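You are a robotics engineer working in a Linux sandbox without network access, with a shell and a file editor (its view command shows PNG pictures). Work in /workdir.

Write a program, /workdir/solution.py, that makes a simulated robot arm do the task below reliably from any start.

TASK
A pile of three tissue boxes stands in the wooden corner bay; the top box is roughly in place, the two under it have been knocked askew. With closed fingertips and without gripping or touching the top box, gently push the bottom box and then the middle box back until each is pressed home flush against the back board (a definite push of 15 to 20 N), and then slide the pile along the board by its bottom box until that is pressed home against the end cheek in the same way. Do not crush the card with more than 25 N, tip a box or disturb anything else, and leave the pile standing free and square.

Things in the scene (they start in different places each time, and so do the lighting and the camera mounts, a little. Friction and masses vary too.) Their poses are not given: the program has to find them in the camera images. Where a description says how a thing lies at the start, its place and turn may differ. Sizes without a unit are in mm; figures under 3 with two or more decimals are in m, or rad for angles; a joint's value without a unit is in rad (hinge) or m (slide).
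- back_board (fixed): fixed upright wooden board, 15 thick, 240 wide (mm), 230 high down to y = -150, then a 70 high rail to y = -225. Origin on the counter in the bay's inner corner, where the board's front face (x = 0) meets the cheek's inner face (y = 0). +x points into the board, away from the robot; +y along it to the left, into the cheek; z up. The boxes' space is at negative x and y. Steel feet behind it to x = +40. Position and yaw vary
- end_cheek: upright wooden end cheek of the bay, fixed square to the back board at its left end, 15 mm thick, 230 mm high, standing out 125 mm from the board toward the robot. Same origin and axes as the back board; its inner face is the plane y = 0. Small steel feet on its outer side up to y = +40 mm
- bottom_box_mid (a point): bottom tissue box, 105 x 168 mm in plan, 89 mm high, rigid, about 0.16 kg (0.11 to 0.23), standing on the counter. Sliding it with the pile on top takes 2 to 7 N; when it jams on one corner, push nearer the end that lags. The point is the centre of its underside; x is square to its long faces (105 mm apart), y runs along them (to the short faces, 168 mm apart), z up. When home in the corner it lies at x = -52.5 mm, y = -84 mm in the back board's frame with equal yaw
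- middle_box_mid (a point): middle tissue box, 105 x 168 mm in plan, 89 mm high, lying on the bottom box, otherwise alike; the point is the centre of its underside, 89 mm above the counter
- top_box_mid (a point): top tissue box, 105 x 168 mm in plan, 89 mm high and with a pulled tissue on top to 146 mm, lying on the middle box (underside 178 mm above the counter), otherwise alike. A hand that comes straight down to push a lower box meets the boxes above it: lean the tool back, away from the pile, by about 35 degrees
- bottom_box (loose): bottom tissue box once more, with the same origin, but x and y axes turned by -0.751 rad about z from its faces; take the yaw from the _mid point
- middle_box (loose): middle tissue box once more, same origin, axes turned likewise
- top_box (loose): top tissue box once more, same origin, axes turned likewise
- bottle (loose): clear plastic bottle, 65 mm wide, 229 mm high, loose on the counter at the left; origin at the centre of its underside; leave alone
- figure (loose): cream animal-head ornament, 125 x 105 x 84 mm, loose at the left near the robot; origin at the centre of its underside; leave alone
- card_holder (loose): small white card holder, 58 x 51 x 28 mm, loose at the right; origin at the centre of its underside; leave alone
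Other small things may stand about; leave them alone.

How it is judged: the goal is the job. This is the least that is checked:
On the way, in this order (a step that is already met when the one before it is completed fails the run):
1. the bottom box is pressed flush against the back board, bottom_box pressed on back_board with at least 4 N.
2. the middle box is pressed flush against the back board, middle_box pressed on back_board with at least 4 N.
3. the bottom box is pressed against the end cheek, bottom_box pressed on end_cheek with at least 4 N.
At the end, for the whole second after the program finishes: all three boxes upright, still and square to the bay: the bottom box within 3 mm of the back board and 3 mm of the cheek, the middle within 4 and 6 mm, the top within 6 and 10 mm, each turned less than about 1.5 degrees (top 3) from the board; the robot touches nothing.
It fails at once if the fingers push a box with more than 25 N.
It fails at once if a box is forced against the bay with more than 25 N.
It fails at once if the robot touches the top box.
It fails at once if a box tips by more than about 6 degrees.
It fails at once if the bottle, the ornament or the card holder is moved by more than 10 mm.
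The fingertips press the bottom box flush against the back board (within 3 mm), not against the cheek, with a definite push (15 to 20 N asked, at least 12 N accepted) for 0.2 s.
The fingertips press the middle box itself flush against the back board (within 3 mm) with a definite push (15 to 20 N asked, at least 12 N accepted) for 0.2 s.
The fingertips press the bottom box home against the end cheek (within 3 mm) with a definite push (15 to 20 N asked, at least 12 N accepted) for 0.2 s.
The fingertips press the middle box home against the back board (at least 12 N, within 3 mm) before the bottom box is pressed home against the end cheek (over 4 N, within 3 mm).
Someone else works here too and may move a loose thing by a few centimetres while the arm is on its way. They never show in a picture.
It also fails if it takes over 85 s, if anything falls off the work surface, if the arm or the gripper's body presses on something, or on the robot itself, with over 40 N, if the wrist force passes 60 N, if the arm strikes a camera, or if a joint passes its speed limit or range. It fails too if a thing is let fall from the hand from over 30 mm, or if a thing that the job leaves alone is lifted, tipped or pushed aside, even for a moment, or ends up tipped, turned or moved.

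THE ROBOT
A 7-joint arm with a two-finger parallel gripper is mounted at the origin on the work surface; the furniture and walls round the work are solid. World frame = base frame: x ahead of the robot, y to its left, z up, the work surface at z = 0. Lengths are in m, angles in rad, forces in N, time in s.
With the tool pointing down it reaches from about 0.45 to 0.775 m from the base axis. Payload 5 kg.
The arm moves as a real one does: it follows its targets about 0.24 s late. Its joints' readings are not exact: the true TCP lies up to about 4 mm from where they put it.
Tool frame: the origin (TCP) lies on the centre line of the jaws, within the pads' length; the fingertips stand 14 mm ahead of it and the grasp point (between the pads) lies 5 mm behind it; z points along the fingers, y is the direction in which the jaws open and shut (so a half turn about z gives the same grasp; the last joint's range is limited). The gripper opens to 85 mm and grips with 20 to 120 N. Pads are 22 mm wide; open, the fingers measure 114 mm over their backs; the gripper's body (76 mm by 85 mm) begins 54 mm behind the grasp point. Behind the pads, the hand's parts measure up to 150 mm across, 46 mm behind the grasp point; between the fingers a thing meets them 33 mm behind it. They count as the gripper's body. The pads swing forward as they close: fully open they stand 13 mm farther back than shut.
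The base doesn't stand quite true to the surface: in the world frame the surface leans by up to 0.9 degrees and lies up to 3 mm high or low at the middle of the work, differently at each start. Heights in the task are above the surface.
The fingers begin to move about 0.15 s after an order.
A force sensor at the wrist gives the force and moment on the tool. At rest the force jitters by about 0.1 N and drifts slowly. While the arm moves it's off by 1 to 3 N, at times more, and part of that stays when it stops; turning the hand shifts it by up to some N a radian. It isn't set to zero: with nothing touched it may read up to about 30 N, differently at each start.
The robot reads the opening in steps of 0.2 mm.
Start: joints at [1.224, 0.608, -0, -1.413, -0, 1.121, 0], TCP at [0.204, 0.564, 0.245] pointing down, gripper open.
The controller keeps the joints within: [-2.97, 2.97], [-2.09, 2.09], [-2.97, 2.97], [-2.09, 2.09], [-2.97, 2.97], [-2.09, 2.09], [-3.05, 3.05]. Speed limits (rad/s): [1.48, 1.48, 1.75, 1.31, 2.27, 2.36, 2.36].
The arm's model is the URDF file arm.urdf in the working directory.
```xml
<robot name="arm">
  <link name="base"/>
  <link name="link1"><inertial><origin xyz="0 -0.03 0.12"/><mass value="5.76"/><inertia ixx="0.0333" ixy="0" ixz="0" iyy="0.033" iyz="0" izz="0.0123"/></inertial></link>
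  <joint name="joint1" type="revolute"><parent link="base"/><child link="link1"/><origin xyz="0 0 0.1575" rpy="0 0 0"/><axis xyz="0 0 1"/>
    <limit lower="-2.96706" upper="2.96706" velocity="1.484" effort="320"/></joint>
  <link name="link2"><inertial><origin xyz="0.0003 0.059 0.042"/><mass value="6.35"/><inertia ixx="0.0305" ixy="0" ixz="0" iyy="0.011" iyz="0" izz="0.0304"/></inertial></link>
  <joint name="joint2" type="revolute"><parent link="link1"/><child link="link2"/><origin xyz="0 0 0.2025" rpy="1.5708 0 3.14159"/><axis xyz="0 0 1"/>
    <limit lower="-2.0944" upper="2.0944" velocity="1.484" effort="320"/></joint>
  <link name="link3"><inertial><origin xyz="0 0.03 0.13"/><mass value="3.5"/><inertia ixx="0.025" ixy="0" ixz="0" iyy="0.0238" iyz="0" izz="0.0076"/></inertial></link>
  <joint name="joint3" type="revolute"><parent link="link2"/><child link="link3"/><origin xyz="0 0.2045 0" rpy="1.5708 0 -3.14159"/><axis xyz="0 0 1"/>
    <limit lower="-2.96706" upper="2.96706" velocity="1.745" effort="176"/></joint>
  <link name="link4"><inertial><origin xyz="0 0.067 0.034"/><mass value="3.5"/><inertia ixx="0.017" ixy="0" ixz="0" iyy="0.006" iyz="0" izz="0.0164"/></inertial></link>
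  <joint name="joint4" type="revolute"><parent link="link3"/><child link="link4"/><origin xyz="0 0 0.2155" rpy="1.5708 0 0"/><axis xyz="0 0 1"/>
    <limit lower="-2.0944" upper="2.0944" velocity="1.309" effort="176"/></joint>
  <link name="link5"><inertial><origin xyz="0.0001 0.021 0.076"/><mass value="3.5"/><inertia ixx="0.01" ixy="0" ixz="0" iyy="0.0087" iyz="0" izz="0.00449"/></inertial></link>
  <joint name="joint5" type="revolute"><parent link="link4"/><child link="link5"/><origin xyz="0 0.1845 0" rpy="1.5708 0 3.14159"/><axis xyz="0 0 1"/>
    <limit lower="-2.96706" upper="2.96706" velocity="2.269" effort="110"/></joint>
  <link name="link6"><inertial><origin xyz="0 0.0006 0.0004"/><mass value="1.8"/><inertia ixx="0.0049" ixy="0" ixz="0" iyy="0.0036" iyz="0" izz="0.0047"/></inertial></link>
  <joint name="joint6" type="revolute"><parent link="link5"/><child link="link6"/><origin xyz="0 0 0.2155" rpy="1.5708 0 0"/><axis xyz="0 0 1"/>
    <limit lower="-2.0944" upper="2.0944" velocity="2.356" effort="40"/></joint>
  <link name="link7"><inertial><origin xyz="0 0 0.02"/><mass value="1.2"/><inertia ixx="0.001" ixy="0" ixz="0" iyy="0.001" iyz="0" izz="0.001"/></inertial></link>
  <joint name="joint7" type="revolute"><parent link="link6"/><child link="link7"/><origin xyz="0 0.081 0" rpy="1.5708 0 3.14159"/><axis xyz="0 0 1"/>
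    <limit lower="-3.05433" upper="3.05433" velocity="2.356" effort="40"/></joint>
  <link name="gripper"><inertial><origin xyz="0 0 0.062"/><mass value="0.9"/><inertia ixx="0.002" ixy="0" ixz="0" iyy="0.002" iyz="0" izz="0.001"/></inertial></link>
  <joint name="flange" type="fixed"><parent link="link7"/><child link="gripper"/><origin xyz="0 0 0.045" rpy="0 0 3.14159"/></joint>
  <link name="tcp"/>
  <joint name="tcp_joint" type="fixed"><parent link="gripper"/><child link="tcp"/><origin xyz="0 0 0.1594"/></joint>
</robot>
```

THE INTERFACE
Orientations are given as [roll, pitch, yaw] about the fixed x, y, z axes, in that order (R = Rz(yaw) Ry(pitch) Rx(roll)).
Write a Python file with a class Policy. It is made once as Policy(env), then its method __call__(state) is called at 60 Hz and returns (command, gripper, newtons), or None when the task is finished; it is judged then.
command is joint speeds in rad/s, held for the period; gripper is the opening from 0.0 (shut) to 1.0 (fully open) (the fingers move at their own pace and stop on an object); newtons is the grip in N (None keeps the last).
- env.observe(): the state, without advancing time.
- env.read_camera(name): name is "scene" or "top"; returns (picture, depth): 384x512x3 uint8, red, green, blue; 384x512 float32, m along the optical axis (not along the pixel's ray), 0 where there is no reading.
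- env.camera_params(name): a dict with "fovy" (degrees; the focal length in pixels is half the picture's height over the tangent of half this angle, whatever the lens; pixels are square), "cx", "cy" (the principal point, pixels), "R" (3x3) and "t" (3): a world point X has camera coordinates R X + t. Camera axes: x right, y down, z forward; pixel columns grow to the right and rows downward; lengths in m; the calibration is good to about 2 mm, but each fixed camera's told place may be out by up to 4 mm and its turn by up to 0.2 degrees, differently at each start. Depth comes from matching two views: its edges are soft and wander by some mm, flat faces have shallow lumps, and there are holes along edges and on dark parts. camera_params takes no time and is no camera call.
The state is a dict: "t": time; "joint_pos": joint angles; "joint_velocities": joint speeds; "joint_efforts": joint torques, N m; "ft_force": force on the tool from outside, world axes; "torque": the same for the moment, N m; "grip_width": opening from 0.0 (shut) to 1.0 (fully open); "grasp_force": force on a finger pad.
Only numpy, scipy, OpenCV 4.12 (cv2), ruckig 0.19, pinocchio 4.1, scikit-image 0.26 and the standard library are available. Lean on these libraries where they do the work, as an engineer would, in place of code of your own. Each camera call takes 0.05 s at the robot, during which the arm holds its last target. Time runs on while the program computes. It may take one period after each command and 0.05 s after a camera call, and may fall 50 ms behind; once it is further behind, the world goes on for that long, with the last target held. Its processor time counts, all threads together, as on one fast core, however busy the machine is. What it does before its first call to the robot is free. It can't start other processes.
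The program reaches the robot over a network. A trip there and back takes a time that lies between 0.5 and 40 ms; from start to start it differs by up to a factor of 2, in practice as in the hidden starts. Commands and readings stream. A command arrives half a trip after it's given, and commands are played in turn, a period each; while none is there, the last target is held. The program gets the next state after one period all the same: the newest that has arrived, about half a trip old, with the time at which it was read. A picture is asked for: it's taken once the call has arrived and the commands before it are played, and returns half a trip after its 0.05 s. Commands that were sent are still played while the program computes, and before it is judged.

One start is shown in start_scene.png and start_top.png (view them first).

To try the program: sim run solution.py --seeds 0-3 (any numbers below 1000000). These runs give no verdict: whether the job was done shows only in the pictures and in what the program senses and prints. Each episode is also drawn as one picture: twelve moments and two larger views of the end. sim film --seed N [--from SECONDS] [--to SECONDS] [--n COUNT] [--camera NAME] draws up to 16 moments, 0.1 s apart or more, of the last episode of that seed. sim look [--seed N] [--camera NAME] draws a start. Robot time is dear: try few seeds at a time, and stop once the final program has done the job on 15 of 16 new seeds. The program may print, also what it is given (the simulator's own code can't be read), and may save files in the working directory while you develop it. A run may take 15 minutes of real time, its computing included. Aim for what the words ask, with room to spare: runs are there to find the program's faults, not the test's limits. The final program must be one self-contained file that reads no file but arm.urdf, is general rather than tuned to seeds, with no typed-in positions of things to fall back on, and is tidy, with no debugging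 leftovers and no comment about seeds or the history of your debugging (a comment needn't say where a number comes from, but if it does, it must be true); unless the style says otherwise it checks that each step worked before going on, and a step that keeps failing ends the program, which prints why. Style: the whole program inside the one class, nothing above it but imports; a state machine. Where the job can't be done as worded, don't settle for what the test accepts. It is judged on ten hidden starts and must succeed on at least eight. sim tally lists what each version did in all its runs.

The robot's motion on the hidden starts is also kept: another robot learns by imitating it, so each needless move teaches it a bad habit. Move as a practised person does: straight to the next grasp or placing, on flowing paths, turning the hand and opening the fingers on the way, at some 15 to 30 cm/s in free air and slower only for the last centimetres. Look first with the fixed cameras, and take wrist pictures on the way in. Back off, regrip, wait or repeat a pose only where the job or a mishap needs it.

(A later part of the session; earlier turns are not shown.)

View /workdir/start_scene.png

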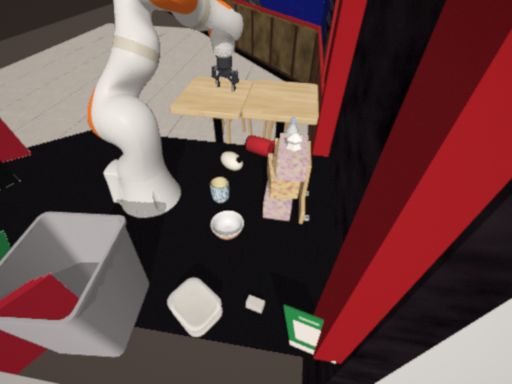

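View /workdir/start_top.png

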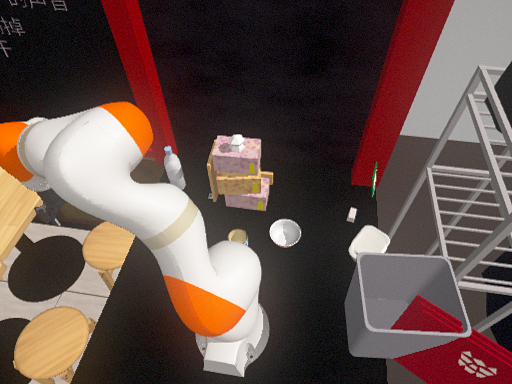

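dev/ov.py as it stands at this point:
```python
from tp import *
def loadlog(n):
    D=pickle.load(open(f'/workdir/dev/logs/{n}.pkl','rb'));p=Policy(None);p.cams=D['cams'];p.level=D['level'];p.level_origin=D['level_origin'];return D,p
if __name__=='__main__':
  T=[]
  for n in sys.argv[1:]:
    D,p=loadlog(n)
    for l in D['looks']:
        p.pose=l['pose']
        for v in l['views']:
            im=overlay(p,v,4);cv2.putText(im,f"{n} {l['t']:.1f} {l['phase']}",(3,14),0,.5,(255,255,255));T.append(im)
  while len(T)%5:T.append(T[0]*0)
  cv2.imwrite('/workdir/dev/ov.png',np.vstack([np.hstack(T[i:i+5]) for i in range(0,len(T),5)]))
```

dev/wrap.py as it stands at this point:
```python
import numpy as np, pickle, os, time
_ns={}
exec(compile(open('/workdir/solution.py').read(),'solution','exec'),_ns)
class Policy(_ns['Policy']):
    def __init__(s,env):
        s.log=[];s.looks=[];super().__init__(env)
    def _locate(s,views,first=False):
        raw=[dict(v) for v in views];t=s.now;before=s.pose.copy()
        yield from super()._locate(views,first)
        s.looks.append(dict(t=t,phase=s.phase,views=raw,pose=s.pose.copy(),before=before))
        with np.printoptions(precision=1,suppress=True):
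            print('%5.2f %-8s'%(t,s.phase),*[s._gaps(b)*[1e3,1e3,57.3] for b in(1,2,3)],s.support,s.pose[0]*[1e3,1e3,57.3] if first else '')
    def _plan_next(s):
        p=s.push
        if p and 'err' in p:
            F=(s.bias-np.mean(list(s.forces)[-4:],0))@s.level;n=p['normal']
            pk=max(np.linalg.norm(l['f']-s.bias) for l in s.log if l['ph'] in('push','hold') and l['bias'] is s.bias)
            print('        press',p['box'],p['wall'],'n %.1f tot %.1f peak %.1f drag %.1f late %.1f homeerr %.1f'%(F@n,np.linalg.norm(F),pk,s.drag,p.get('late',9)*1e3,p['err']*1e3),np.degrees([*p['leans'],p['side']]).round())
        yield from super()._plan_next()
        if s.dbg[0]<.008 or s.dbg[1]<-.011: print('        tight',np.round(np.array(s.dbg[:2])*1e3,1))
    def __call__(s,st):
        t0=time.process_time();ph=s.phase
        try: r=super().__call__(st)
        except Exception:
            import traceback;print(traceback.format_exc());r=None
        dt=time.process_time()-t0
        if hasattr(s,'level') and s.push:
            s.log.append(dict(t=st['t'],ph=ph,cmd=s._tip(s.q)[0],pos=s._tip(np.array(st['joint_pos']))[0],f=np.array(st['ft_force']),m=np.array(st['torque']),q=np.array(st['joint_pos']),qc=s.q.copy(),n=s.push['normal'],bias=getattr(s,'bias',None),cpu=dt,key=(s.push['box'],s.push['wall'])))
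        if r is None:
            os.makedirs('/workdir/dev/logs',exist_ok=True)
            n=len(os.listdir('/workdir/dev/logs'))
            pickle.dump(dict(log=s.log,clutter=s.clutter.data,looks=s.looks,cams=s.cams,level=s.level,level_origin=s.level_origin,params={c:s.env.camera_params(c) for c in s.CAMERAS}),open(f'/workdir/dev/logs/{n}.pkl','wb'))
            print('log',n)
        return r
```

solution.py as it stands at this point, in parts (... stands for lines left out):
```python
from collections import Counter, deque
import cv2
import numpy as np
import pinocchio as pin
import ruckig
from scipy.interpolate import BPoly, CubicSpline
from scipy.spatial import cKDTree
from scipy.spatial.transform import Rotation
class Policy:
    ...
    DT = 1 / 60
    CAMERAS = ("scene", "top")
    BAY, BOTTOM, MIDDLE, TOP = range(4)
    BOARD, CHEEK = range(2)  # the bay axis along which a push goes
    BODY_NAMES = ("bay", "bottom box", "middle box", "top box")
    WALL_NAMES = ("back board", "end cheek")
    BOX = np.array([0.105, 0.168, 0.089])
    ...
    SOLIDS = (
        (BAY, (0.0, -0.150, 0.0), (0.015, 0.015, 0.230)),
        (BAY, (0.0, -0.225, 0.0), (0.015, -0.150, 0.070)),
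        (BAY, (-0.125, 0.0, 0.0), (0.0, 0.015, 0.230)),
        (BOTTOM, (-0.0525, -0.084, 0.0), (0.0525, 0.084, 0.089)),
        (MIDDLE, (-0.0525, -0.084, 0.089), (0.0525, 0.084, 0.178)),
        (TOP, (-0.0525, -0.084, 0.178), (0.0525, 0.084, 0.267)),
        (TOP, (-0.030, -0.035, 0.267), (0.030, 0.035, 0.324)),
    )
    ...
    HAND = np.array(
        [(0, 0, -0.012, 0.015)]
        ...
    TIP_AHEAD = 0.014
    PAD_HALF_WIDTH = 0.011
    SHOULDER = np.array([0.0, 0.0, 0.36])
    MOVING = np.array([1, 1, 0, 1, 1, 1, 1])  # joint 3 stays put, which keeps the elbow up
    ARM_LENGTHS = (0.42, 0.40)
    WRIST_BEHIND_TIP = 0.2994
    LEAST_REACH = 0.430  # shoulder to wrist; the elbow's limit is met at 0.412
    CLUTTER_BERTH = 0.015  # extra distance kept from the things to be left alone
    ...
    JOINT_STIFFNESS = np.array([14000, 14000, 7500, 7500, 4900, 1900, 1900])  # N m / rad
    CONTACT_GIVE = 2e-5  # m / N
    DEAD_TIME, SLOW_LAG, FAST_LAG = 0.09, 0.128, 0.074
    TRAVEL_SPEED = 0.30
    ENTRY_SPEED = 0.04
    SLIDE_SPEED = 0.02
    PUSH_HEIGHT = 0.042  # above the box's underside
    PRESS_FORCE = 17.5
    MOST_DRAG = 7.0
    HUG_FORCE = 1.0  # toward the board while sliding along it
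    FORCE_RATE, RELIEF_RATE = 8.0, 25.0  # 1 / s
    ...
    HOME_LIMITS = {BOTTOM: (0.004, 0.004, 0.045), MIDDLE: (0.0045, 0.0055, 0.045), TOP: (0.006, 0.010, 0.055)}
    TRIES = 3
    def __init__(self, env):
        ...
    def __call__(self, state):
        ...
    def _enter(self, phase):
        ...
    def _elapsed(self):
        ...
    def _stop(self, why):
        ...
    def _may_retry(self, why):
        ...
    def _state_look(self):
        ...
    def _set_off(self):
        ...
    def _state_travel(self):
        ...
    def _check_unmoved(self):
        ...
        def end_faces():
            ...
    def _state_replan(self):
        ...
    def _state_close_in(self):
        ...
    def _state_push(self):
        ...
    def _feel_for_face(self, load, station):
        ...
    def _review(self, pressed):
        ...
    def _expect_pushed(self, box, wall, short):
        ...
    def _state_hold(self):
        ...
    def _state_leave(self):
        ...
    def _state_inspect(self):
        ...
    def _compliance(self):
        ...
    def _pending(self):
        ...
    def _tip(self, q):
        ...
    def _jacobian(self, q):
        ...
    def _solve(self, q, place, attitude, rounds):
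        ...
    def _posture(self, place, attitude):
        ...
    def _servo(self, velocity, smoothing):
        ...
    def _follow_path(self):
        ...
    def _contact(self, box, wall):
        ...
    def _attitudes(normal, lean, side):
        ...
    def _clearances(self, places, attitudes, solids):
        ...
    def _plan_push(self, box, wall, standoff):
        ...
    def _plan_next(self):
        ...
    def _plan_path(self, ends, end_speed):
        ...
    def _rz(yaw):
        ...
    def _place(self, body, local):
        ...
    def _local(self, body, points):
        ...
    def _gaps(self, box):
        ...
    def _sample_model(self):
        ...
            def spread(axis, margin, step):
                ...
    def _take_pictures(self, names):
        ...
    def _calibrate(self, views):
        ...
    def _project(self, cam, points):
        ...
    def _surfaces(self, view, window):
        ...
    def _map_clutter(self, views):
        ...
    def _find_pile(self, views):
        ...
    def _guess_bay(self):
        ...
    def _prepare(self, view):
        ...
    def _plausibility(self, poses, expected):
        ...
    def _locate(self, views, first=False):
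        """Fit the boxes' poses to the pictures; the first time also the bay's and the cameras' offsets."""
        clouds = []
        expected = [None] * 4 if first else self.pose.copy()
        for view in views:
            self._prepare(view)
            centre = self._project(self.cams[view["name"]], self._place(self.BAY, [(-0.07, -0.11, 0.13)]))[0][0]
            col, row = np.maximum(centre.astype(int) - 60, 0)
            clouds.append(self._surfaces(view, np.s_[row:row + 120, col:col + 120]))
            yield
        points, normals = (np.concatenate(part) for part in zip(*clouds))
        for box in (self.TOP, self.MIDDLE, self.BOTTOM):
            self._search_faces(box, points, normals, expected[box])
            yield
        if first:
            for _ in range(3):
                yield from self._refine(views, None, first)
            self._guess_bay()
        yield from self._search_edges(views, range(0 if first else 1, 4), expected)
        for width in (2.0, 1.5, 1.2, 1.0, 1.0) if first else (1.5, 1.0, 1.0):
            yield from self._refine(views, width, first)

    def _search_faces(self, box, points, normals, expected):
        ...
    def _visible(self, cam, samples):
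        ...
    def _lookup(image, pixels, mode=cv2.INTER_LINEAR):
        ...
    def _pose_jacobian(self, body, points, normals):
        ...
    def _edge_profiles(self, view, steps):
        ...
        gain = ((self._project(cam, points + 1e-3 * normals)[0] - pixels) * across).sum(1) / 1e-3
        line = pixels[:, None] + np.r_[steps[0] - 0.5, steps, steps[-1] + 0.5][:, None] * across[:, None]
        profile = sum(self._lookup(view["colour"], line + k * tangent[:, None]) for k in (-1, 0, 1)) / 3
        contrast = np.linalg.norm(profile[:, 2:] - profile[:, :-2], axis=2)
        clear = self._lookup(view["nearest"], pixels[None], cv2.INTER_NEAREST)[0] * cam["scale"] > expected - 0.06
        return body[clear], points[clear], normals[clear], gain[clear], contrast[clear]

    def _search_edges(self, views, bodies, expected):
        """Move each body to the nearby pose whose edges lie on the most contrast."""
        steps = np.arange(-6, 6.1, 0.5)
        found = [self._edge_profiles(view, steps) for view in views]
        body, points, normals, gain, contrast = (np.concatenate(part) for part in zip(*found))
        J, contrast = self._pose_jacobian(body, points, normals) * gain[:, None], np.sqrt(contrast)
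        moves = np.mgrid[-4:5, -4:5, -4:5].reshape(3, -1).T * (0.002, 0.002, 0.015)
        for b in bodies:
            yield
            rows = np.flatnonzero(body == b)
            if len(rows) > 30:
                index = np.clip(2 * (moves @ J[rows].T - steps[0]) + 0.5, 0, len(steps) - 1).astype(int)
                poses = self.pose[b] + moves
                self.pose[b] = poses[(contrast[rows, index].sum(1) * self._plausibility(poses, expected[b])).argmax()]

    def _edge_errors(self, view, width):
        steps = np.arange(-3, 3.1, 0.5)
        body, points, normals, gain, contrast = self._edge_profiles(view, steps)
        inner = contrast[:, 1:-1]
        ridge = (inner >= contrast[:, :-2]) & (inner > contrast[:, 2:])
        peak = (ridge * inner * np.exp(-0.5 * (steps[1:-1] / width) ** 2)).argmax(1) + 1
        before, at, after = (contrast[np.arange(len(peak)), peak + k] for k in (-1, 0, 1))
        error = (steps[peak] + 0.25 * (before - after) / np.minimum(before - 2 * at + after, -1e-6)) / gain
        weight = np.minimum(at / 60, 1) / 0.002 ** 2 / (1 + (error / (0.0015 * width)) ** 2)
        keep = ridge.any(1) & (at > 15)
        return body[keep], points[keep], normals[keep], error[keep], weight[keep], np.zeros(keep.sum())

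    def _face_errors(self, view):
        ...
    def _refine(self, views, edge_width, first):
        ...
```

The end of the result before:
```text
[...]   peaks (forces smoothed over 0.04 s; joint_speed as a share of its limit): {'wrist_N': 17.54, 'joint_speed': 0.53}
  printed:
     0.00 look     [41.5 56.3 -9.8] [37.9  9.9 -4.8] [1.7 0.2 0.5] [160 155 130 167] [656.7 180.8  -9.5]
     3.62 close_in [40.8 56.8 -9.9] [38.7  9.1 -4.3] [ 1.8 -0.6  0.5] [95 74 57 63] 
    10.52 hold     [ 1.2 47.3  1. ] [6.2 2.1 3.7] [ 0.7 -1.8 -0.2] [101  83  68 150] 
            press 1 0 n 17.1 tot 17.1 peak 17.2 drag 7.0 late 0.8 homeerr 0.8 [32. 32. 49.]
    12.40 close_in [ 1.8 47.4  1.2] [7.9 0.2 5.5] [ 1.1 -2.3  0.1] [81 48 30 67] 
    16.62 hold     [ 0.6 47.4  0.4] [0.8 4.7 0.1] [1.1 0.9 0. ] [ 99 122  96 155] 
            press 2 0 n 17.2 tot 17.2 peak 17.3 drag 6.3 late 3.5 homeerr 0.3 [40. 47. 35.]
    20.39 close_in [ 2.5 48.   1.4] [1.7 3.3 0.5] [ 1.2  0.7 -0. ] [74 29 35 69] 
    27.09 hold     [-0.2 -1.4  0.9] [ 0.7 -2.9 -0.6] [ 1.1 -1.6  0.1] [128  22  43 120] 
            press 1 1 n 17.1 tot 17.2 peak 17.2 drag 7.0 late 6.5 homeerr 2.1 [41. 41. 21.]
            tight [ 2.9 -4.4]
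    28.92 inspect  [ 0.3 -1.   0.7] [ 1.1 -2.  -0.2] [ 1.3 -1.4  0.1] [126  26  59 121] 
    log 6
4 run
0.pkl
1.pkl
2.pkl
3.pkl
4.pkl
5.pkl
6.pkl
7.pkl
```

```bash
cd /workdir; python3 - <<'E'
s=open('dev/wrap.py').read()
s=s.replace("""    def __call__(s,st):
""","""    def epilogue(s):
        q0=s.q.copy();q1=q0.copy();q1[1]-=.75;q2=q1.copy();q2[0]=1.224
        for a,b,T in((q0,q1,1.2),(q1,q2,2.2),(q2,q2,.4)):
            n=int(T*60)
            for k in range(n): yield (b-a)*np.pi/2*np.sin(np.pi*(k+.5)/n)/T,0.,40.
        s.phase='FINAL';list(s._locate(s._take_pictures(s.CAMERAS)))
    def __call__(s,st):
        if not hasattr(s,'epi'):
            r=s.step(st)
            if r is not None: return r
            s.epi=s.epilogue() if s.phase=='done' and s.push and s.push['wall']==1 else iter(())
        s.measured=np.array(st['joint_pos'])
        r=next(s.epi,None)
        if r is None: s.save()
        return r
    def step(s,st):
""").replace("        if r is None:\n            os.makedirs","        return r\n    def save(s):\n        if 1:\n            os.makedirs").replace("print('log',n)\n        return r","print('log',n)").replace("n=len(os.listdir('/workdir/dev/logs'))","n=int(time.time()*10)%1000000")
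s=s.replace("s.dbg[0]<.008 or ","")
s=s.replace("            print('%5.2f","            if s.phase!='close_in' or len(s.looks)==2: print('%5.2f")
open('dev/wrap.py','w').write(s)
E
sim run dev/wrap.py --seeds 10-17 | grep -v -E "drawn|printed"
```

```text
seed 10: ran (33.75 s, 0.8 s of it while the program computed)
  peaks (forces smoothed over 0.04 s; joint_speed as a share of its limit): {'wrist_N': 17.22, 'joint_speed': 0.85}
     0.00 look     [35.7 64.2  8.5] [32.  11.5 -2.7] [1.8 2.7 0.4] [186 140 134 195] [672.1  99.4 -12.1]
     3.94 close_in [33.9 64.4  7.4] [32.4 11.6 -2.4] [1.9 2.7 0. ] [101  68  59  90] 
     9.99 hold     [ 1.1 71.2  0.8] [ 3.4 16.8 -0.9] [1.9 5.8 1. ] [122 118 106 186] 
            press 1 0 n 16.9 tot 17.0 peak 17.2 drag 6.8 late -0.2 homeerr 0.4 [27. 41. 42.]
    15.51 hold     [ 1.1 71.3  0.7] [ 1.2 15.6  0.3] [1.8 4.9 1. ] [109 138 108 181] 
            press 2 0 n 17.1 tot 17.1 peak 17.3 drag 5.8 late 1.2 homeerr -0.2 [34. 41. 42.]
    26.18 hold     [ 0.1 -0.9  1.4] [ 1.9 -0.8  0.7] [ 2.5 -0.9  0.3] [138  23  47 128] 
            press 1 1 n 17.1 tot 17.2 peak 17.2 drag 7.0 late 1.8 homeerr 0.7 [41. 41. 21.]
    27.98 inspect  [ 0.6 -1.1  1. ] [ 2.  -1.   0.5] [ 2.6 -0.7  0.2] [136  27  61 138] 
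    27.98 FINAL    [ 1.5 -0.6  0.8] [ 1.8 -0.4  0.6] [ 2.6 -0.5  0.3] [159 110 101 190] 
    log 170181
seed 11: ran (34.68 s, 0.68 s of it while the program computed)
  peaks (forces smoothed over 0.04 s; joint_speed as a share of its limit): {'wrist_N': 17.23, 'joint_speed': 0.82}
     0.00 look     [40.8 43.6 -7.6] [24.  14.2  0.7] [2.1 5.2 0.3] [169 143 116 188] [655.8 126.1 -14.2]
     3.73 close_in [40.1 44.1 -8.5] [25.  13.1  1.2] [ 1.7  5.4 -0.1] [86 51 34 81] 
    11.34 hold     [ 0.6 36.9  0.2] [3.2 9.1 4.1] [1.4 3.1 0.5] [103  83  66 187] 
            press 1 0 n 17.0 tot 17.1 peak 17.1 drag 6.6 late 5.5 homeerr 0.7 [27. 41. 42.]
    17.24 hold     [ 0.7 36.8 -0. ] [ 1.3 13.2  0.3] [0.9 6.2 0. ] [108 108 104 180] 
            press 2 0 n 17.2 tot 17.2 peak 17.2 drag 5.9 late 5.0 homeerr -0.3 [40. 47. 35.]
    27.21 hold     [-0.3 -1.5  0.7] [ 0.2 -2.1 -1.3] [ 1.1 -1.   0.1] [142  29  31 120] 
            press 1 1 n 17.0 tot 17.1 peak 17.1 drag 7.0 late 7.2 homeerr 1.9 [41. 41. 14.]
    29.06 inspect  [-0.1 -0.9  1. ] [ 1.  -2.8 -0.9] [ 1.4 -0.9  0.1] [141  24  36 125] 
    29.06 FINAL    [ 1.3 -1.4  0.5] [ 1.  -1.1 -0.4] [ 1.2 -0.6  0.3] [105  94  99 151] 
    log 170354
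seed 12: ran (39.76 s, 0.71 s of it while the program computed)
  peaks (forces smoothed over 0.04 s; joint_speed as a share of its limit): {'wrist_N': 17.21, 'joint_speed': 0.73}
     0.00 look     [37.5 61.6 -8.2] [24.5 12.2  0.6] [0.8 4.7 0.4] [137 159 111 161] [631.4 252.9 -11.3]
     3.52 close_in [37.3 62.2 -8.4] [24.2 12.9  0.1] [0.6 5.3 0.3] [90 70 28 58] 
     9.92 hold     [ 0.1 54.1  0.1] [7.4 7.  6.6] [0.  1.9 0.2] [ 85  89  75 157] 
            press 1 0 n 17.0 tot 17.0 peak 17.1 drag 6.9 late 0.1 homeerr 0.6 [34. 41. 42.]
    16.19 hold     [-0.1 54.1 -0.2] [ 7.  10.7  4.8] [0.1 5.8 0.4] [ 94  94  46 143] 
            press 2 0 n 17.1 tot 17.1 peak 17.1 drag 6.5 late 2.4 homeerr 0.5 [40. 47. 14.]
    21.87 hold     [-0.1 54.1 -0.3] [ 1.3 12.   0.3] [0.1 6.  0.3] [100  97  93 149] 
            press 2 0 n 17.1 tot 17.2 peak 17.3 drag 6.4 late 10.7 homeerr 0.3 [47. 47. 28.]
    32.38 hold     [-0.2  0.   1. ] [ 1.  -0.4  0.1] [ 0.1 -1.2  0.1] [114  32  45 121] 
            press 1 1 n 17.0 tot 17.0 peak 17.1 drag 7.0 late 3.2 homeerr 1.0 [41. 41. 21.]
    34.21 inspect  [-0.4 -1.3  0.8] [ 2.  -1.8  0.2] [ 0.5 -1.   0.3] [114  17  52 131] 
    34.21 FINAL    [ 0.  -0.8 -0.6] [ 5.2 -0.3  3.5] [-0.1 -0.6 -0.1] [102  26  14  71] 
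    log 170325
seed 13: ran (33.53 s, 0.87 s of it while the program computed)
  peaks (forces smoothed over 0.04 s; joint_speed as a share of its limit): {'wrist_N': 17.4, 'joint_speed': 0.79}
     0.00 look     [ 42.1  43.  -10.6] [24.8 10.7  7.1] [2.  3.6 0.6] [151 145 124 194] [702.8 156.2 -10.1]
     3.92 close_in [ 41.8  43.4 -10.7] [25.4 10.7  7.6] [2.1 3.7 0.5] [89 55 49 87] 
    10.22 hold     [ 0.9 33.4  0.1] [11.1  5.8  9.1] [1.8 0.9 0.5] [122  89  64 178] 
            press 1 0 n 17.1 tot 17.1 peak 17.2 drag 6.5 late 0.5 homeerr -0.3 [36. 36. 42.]
    16.68 hold     [ 1.  33.5  0.1] [ 1.6 14.2  0.4] [1.5 7.7 0.2] [126 120 100 184] 
            press 2 0 n 17.1 tot 17.1 peak 17.3 drag 6.5 late 0.5 homeerr 0.2 [47. 47. 28.]
    25.85 hold     [ 1.4 -1.2  0.1] [ 1.1 -2.4 -0.5] [ 1.6 -1.6  0.1] [120  23  35 126] 
            press 1 1 n 17.1 tot 17.2 peak 17.3 drag 7.0 late 3.5 homeerr 1.5 [41. 41. 21.]
    27.85 inspect  [ 1.1 -1.5 -0.1] [ 1.9 -2.   0. ] [ 1.6 -1.4  0. ] [126  27  51 130] 
    27.85 FINAL    [ 1.5 -1.   0. ] [ 0.3 -1.4 -0.6] [ 1.5 -1.3  0.1] [149  98  88 185] 
    log 170293
seed 14: ran (33.71 s, 0.92 s of it while the program computed)
  peaks (forces smoothed over 0.04 s; joint_speed as a share of its limit): {'wrist_N': 17.34, 'joint_speed': 0.77}
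     0.00 look     [33.8 54.   5.2] [31.3 15.5 -8.4] [1.3 2.4 0.5] [159 139 144 174] [652.5 201.8   1. ]
     3.62 close_in [31.8 54.2  4. ] [31.4 15.  -8.3] [1.8 2.9 0.8] [76 63 59 84] 
    10.07 hold     [ 1.5 57.7  0.7] [10.9 18.  -6.7] [0.7 4.2 1. ] [101 111  94 170] 
            press 1 0 n 16.7 tot 16.7 peak 16.9 drag 6.9 late 2.2 homeerr 0.2 [29. 36. 49.]
    16.43 hold     [ 0.9 57.8  0.3] [ 2.  11.7  0.8] [ 1.6 -0.3  1.1] [101 117  94 169] 
            press 2 0 n 17.1 tot 17.2 peak 17.2 drag 5.7 late 3.9 homeerr 0.2 [34. 41. 56.]
    26.03 hold     [ 0.4 -0.8  0.8] [ 1.2 -0.9  0.9] [ 2.4 -1.  -0.1] [167  30  46 118] 
            press 1 1 n 17.1 tot 17.2 peak 17.3 drag 7.0 late -1.6 homeerr 0.4 [41. 41. 21.]
    27.83 inspect  [ 0.8 -0.9  0.9] [ 0.8 -1.3  0.1] [ 2.4 -1.  -0.1] [166  32  31 128] 
    27.83 FINAL    [ 0.8  0.1 -0.3] [ 1.  -0.8 -0.4] [ 2.3 -0.5  0.1] [165  73  69 150] 
    log 170937
seed 15: ran (34.88 s, 0.62 s of it while the program computed)
  peaks (forces smoothed over 0.04 s; joint_speed as a share of its limit): {'wrist_N': 17.41, 'joint_speed': 0.79}
     0.00 look     [34.  62.6 -2.8] [31.5 10.1  7.2] [ 1.7 -0.3  0.4] [152 155 116 171] [671.7 166.2 -13.9]
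     3.72 close_in [33.5 63.3 -3.2] [32.7  9.3  7.7] [ 1.  -0.4  0.3] [94 65 42 77] 
    10.18 hold     [ 0.7 59.3  0.5] [10.1  7.7  8.6] [ 0.8 -0.   0.2] [ 93 105  91 178] 
            press 1 0 n 17.1 tot 17.1 peak 17.2 drag 6.7 late 1.5 homeerr 0.8 [34. 41. 42.]
    16.52 hold     [ 0.  59.4  0. ] [ 1.4 15.3  0.4] [0.8 6.2 0.3] [ 94 124 107 171] 
            press 2 0 n 17.2 tot 17.2 peak 17.4 drag 6.6 late 2.2 homeerr -0.2 [40. 47. 21.]
    27.38 hold     [-0.  -1.4  0.8] [-0.3 -2.1 -1.1] [ 0.8 -2.1  0. ] [115  28  41 122] 
            press 1 1 n 17.0 tot 17.1 peak 17.2 drag 7.0 late 3.5 homeerr 2.2 [41. 41. 21.]
    29.22 inspect  [-0.  -1.4  0.6] [ 0.3 -1.7 -0.9] [ 0.9 -1.9  0. ] [112  21  47 129] 
    29.22 FINAL    [ 0.8 -1.9  0.4] [ 0.4 -3.  -0.8] [ 0.7 -2.2  0.1] [117  83  86 153] 
    log 171343
seed 16: ran (33.27 s, 0.6 s of it while the program computed)
  peaks (forces smoothed over 0.04 s; joint_speed as a share of its limit): {'wrist_N': 17.45, 'joint_speed': 0.76}
     0.00 look     [34.5 67.2  8.7] [38.7 13.4  4.5] [2.8 2.5 0.7] [152 123 134 177] [645.1 221.1  -8.5]
     3.57 close_in [32.2 66.9  7.4] [38.6 12.4  4.2] [2.8 3.  0.5] [78 57 58 75] 
     9.33 hold     [ 1.  74.1  0.4] [ 2.8 19.2  0.4] [2.2 5.5 0.6] [ 71 100  91 177] 
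            press 1 0 n 17.2 tot 17.2 peak 17.3 drag 7.0 late 0.5 homeerr -0.6 [27. 41. 35.]
    14.75 hold     [ 1.6 74.   0.6] [ 1.7 18.7  0.5] [2.2 5.4 0.9] [ 86 118  99 162] 
            press 2 0 n 17.2 tot 17.2 peak 17.2 drag 6.3 late 1.8 homeerr -0.1 [34. 41. 28.]
    25.82 hold     [ 1.7 -0.3  0.6] [ 2.1 -1.2 -0.1] [ 2.9 -1.3  0.5] [130  38  47 123] 
            press 1 1 n 17.1 tot 17.2 peak 17.3 drag 7.0 late 4.2 homeerr 0.2 [41. 41. 21.]
    27.66 inspect  [ 2.1 -0.5  0.6] [ 2.5 -1.1  0.1] [ 2.7 -1.3  0.3] [137  44  62 134] 
    27.66 FINAL    [ 2.2 -0.2  0.6] [ 0.9 -0.8 -0.8] [ 2.8 -0.5  0.5] [97 71 63 94] 
    log 171386
seed 17: ran (33.66 s, 0.6 s of it while the program computed)
  peaks (forces smoothed over 0.04 s; joint_speed as a share of its limit): {'wrist_N': 17.3, 'joint_speed': 0.81}
     0.00 look     [40.7 57.4  3.6] [28.2 21.5  3. ] [2.6 1.2 0.3] [172 125 128 176] [667.1 150.3  -7.9]
     3.83 close_in [40.9 57.3  3.9] [28.  21.3  3.4] [ 2.8  2.2 -0. ] [100  59  60  79] 
    10.37 hold     [ 1.1 59.   0.4] [ 2.5 22.1  1.2] [1.6 2.3 0.1] [122 107  93 176] 
            press 1 0 n 17.0 tot 17.0 peak 17.0 drag 7.0 late 2.8 homeerr -0.9 [32. 32. 49.]
    16.04 hold     [ 1.2 59.   0.4] [ 1.8 22.3  0.7] [1.7 2.5 0.1] [108 125  90 163] 
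            press 2 0 n 17.2 tot 17.2 peak 17.2 drag 6.3 late 4.7 homeerr 0.4 [34. 41. 42.]
    26.30 hold     [ 0.7 -0.7  0.3] [ 0.6 -1.1 -1. ] [ 1.8 -0.9 -0. ] [144  33  32 124] 
            press 1 1 n 17.0 tot 17.0 peak 17.1 drag 7.0 late 3.8 homeerr 1.1 [41. 41. 21.]
    28.08 inspect  [ 0.6 -0.9  0.3] [ 1.7 -1.  -0.2] [ 1.7 -0.5 -0.1] [149  24  52 133] 
    28.08 FINAL    [ 1.4 -0.7  0.1] [ 1.5 -1.1 -0.3] [ 1.9 -0.6  0.3] [155  99  93 171] 
    log 171213
8 run
```

```bash
cd /workdir/dev; python3 ov.py 170325
```

View /workdir/dev/ov.png

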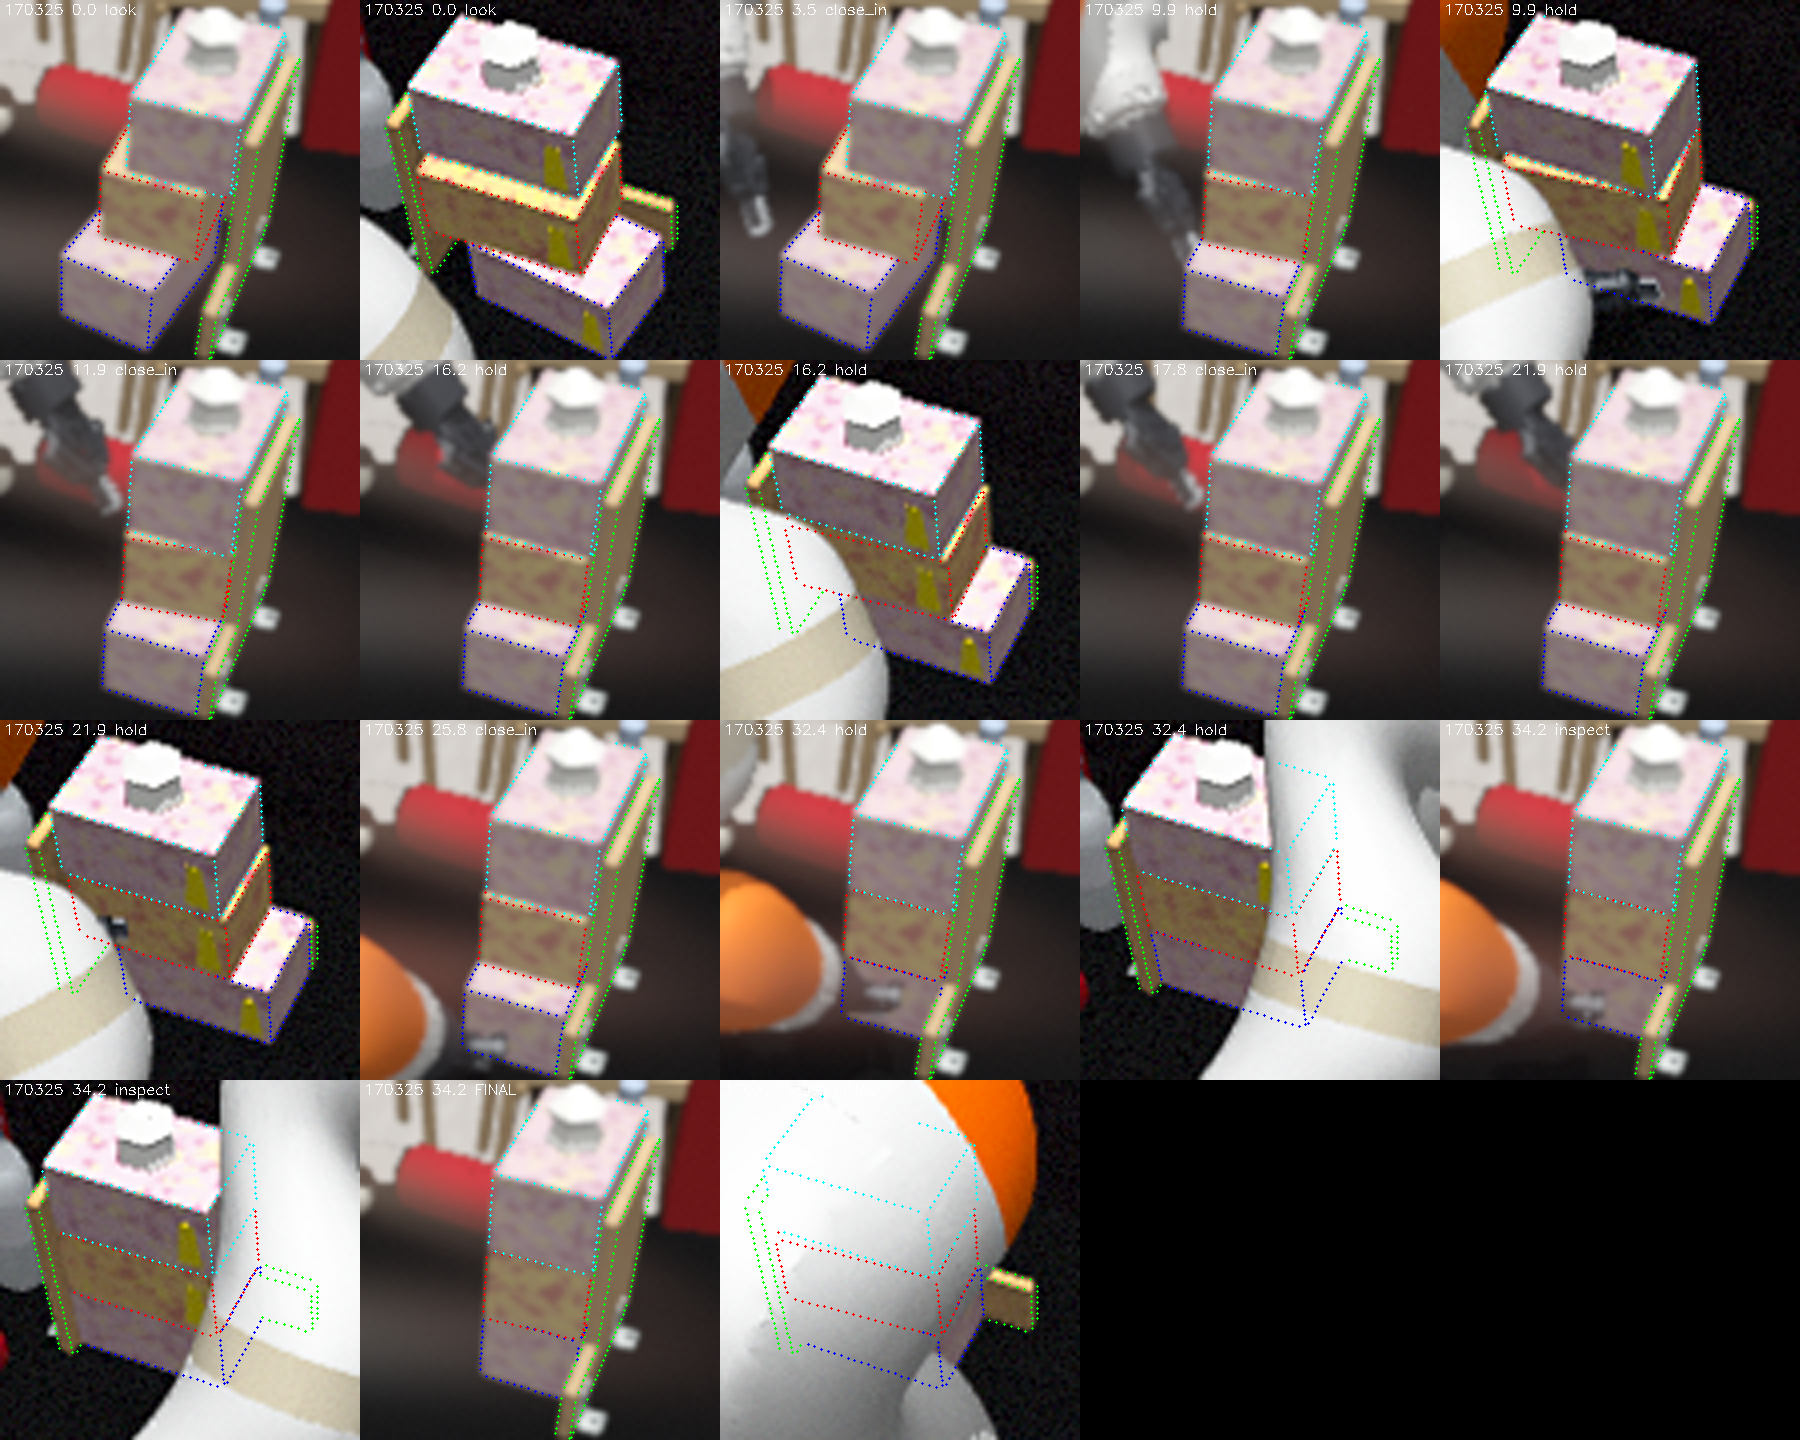

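```bash
cd /workdir; python3 - <<'E'
s=open('solution.py').read()
def rep(a,b):
    global s
    assert s.count(a)==1,(s.count(a),a)
    s=s.replace(a,b)
rep("""        yield from self._search_edges(views, range(0 if first else 1, 4), expected)
""","""        scores = yield from self._search_edges(views, range(0 if first else 1, 4), expected)
        if not first:
            # Lumps in the depth can mislead the search, so the expected poses get a hearing too.
            searched, self.pose = self.pose, expected.copy()
            better = scores > (yield from self._search_edges(views, range(1, 4), expected))
            self.pose[better] = searched[better]
""")
a=s.index("    def _search_edges(");b=s.index("    def _edge_errors(")
s=s[:a]+'''    def _search_edges(self, views, bodies, expected):
        """Move each body to the nearby pose whose edges lie on the most contrast; return the scores."""
        steps, found, scores = np.arange(-6, 6.1, 0.5), [], np.zeros(4)
        for view in views:
            found.append(self._edge_profiles(view, steps))
            yield
        body, points, normals, gain, contrast = (np.concatenate(part) for part in zip(*found))
        J, contrast = self._pose_jacobian(body, points, normals) * gain[:, None], np.sqrt(contrast)
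        moves = np.mgrid[-4:5, -4:5, -4:5].reshape(3, -1).T * (0.002, 0.002, 0.015)
        for b in bodies:
            rows = np.flatnonzero(body == b)
            if len(rows) > 20:
                index = np.clip(2 * (moves @ J[rows].T - steps[0]) + 0.5, 0, len(steps) - 1).astype(int)
                poses = self.pose[b] + moves
                score = contrast[rows, index].sum(1) * self._plausibility(poses, expected[b]) - 4.5 * len(rows)
                self.pose[b], scores[b] = poses[score.argmax()], score.max()
        yield
        return scores

'''+s[b:]
open('solution.py','w').write(s)
s=open('dev/wrap.py').read().replace("q2[0]=1.224","q2[0]=1.224;q2[1]=.3")
open('dev/wrap.py','w').write(s)
E
cd dev; cat > replay.py <<'E'
from ov import *
import glob
rng=np.random.default_rng(0);E={};M=[];TT=[]
for f in sorted(glob.glob('/workdir/dev/logs/*.pkl')):
    n=os.path.basename(f)[:-4]
    if int(n)<4: continue
    D,p=loadlog(n);h=0
    for i,l in enumerate(D['looks'][1:]):
        p.pose=l['before'].copy();t=time.time();k=len(list(p._locate([dict(v) for v in l['views']])));TT.append((k,time.time()-t))
        h+=l['phase']=='hold'
        E.setdefault((l['phase'],min(h,3)),[]).append(np.array([p._gaps(b)*[1e3,1e3,57.3] for b in(1,2,3)]).ravel())
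        if n=='170325': print(l['phase'],rep(p))
        if l['phase']=='close_in':
            ref=p.pose.copy()
            for k in range(2):
                a=rng.uniform(0,6.28);d=rng.uniform(.015,.04)*np.array([np.cos(a),np.sin(a),0])+[0,0,rng.normal()*.05]
                b=rng.integers(1,4);p.pose=l['before'].copy();p.pose[b:]+=d
                list(p._locate([dict(v) for v in l['views']]));e=abs(p.pose-ref).max(0)*[1e3,1e3,57.3];M.append(e)
                if e[:2].max()>8: print('miss',n,i,b,d*[1e3,1e3,57.3],(p.pose-ref)[1:].ravel()*np.tile([1e3,1e3,57.3],3))
for k,v in E.items():
    if k[1]>=2: print(k,len(v),'\n  min',np.min(v,0),'\n  max',np.max(v,0))
print(len(M),np.percentile(M,[50,90,100],axis=0),np.mean(TT,0)*[1,1e3])
E
OMP_NUM_THREADS=1 python3 replay.py
cat > fl.py <<'E'
from ov import *
T=[]
for n in sys.argv[1:]:
    D,p=loadlog(n);a=D['looks'][0]['views'][0]['picture'];b=D['looks'][-1]['views'][0]['picture']
    c=np.dstack([cv2.cvtColor(a,cv2.COLOR_RGB2GRAY)]*2+[cv2.cvtColor(b,cv2.COLOR_RGB2GRAY)])
    T.append(cv2.resize(c[90:340,160:360],None,fx=2.2,fy=2.2))
cv2.imwrite('/workdir/dev/fl.png',np.vstack([np.hstack(T[:4]),np.hstack(T[4:8])]))
E
python3 fl.py $(ls logs | grep ^17 | sed s/.pkl//)
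```

View /workdir/dev/fl.png

```text
miss 170293 4 1 [-10.   25.2  -0.4] [ 4.1 19.9 -1.2  0.3  0.1 -0.2 -0.  -0.2  0. ]
close_in [37.3 62.2 -8.4] [24.7 12.9  0.4] [0.6 5.3 0.3]
hold [ 0.2 54.1  0.1] [7.3 7.1 5.3] [0.  2.  0.2]
close_in [ 1.1 54.   0.4] [10.5  6.5  8.2] [-0.2  2.3 -0. ]
hold [-0.1 54.1 -0.2] [ 2.2 12.2  1.1] [0.1 5.8 0.4]
close_in [ 0.7 53.9  0.2] [ 5.3 11.9  3.2] [-0.1  5.7 -0.1]
hold [-0.1 54.1 -0.3] [ 1.3 12.   0.3] [0.1 6.  0.3]
close_in [ 1.5 54.1  0.5] [ 2.7 12.4  1.2] [-0.1  5.5 -0.3]
miss 170325 6 1 [22.5 -8.7 -6.3] [18.1 -6.7 -9.9 -0.9 -0.   0.8  0.1  0.  -0.2]
hold [-0.3 -0.1  1.1] [ 1.  -0.4  0.1] [ 0.1 -1.2  0.1]
inspect [-0.4 -0.8  0.8] [ 2.  -1.8  0.2] [ 0.4 -1.   0.3]
FINAL [-0.  -0.7 -0.7] [ 5.2 -0.3  3.5] [-0.1 -0.6 -0.1]
miss 171343 4 1 [-30.8  18.2  -0.3] [-25.9   6.   -0.5   0.9  -0.4  -0.6  -0.   -0.1  -0. ]
miss 171386 4 1 [15.2 33.7  2.6] [ 5.9 26.1 -2.7 -0.  -0.1  0.1 -0.  -0.1  0. ]
miss 4 4 1 [ 9.7 26.4 -1.4] [ 4.4 29.8 -2.7 -0.1  0.1  0.1 -0.   0.  -0. ]
miss 4 4 1 [29.1 -3.4 -0.1] [20.1 -1.3 -1.9 -0.1  0.   0.1  0.1 -0.1 -0. ]
miss 5 2 1 [-26.6 -14.    2.1] [  0.3   0.   -0.2  -1.9  -0.1   1.3 -19.3  -1.1   0.5]
miss 5 4 1 [-12.6  10.7  -1.4] [-18.1  -1.1   0.9 -11.7  -1.6   6.9  -0.1   0.1   0. ]
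miss 5 4 1 [-29.1  22.6  -2.3] [-20.1  35.2   1.2  -0.    0.   -0.1  -0.    0.   -0.1]
miss 6 4 1 [-34.7  -1.6  -2.9] [-11.1   1.7  -0.7   0.4   0.1  -0.3  -0.4  -1.8   0.3]
('hold', 2) 12 
  min [-0.1 33.5 -0.4  0.5  4.7 -0.4  0.1 -0.3  0. ] 
  max [ 1.6 74.   0.7  2.2 22.2  1.1  2.2  7.7  1.1]
('close_in', 2) 12 
  min [-2.4 33.8 -1.1  0.3  3.3 -0.6 -0.2  0.3 -0.3] 
  max [ 3.4 74.1  2.   5.3 22.   3.2  2.3  8.3  1.4]
('hold', 3) 13 
  min [-0.3 -2.2 -0.3 -0.4 -2.9 -1.4  0.1 -2.1 -0.3] 
  max [ 1.7 54.1  1.4  2.1 12.   1.7  2.9  6.   0.5]
('inspect', 3) 12 
  min [-0.4 -3.2 -0.6  0.3 -2.8 -0.9  0.3 -1.9 -0.4] 
  max [ 2.1 -0.5  1.1  2.5 -1.   1.2  2.7 -0.5  0.3]
('FINAL', 3) 8 
  min [-0.  -1.9 -0.7  0.  -2.7 -1.1 -0.1 -2.2 -0.1] 
  max [ 2.2  0.1  0.8  5.2 -0.3  3.5  2.8 -0.5  0.5]
('close_in', 3) 1 
  min [ 1.5 54.1  0.5  2.7 12.4  1.2 -0.1  5.5 -0.3] 
  max [ 1.5 54.1  0.5  2.7 12.4  1.2 -0.1  5.5 -0.3]
74 [[ 0.1  0.1  0.1]
 [ 6.8  1.8  1.5]
 [25.9 35.2  9.9]] [ 14.6 126.7]
```

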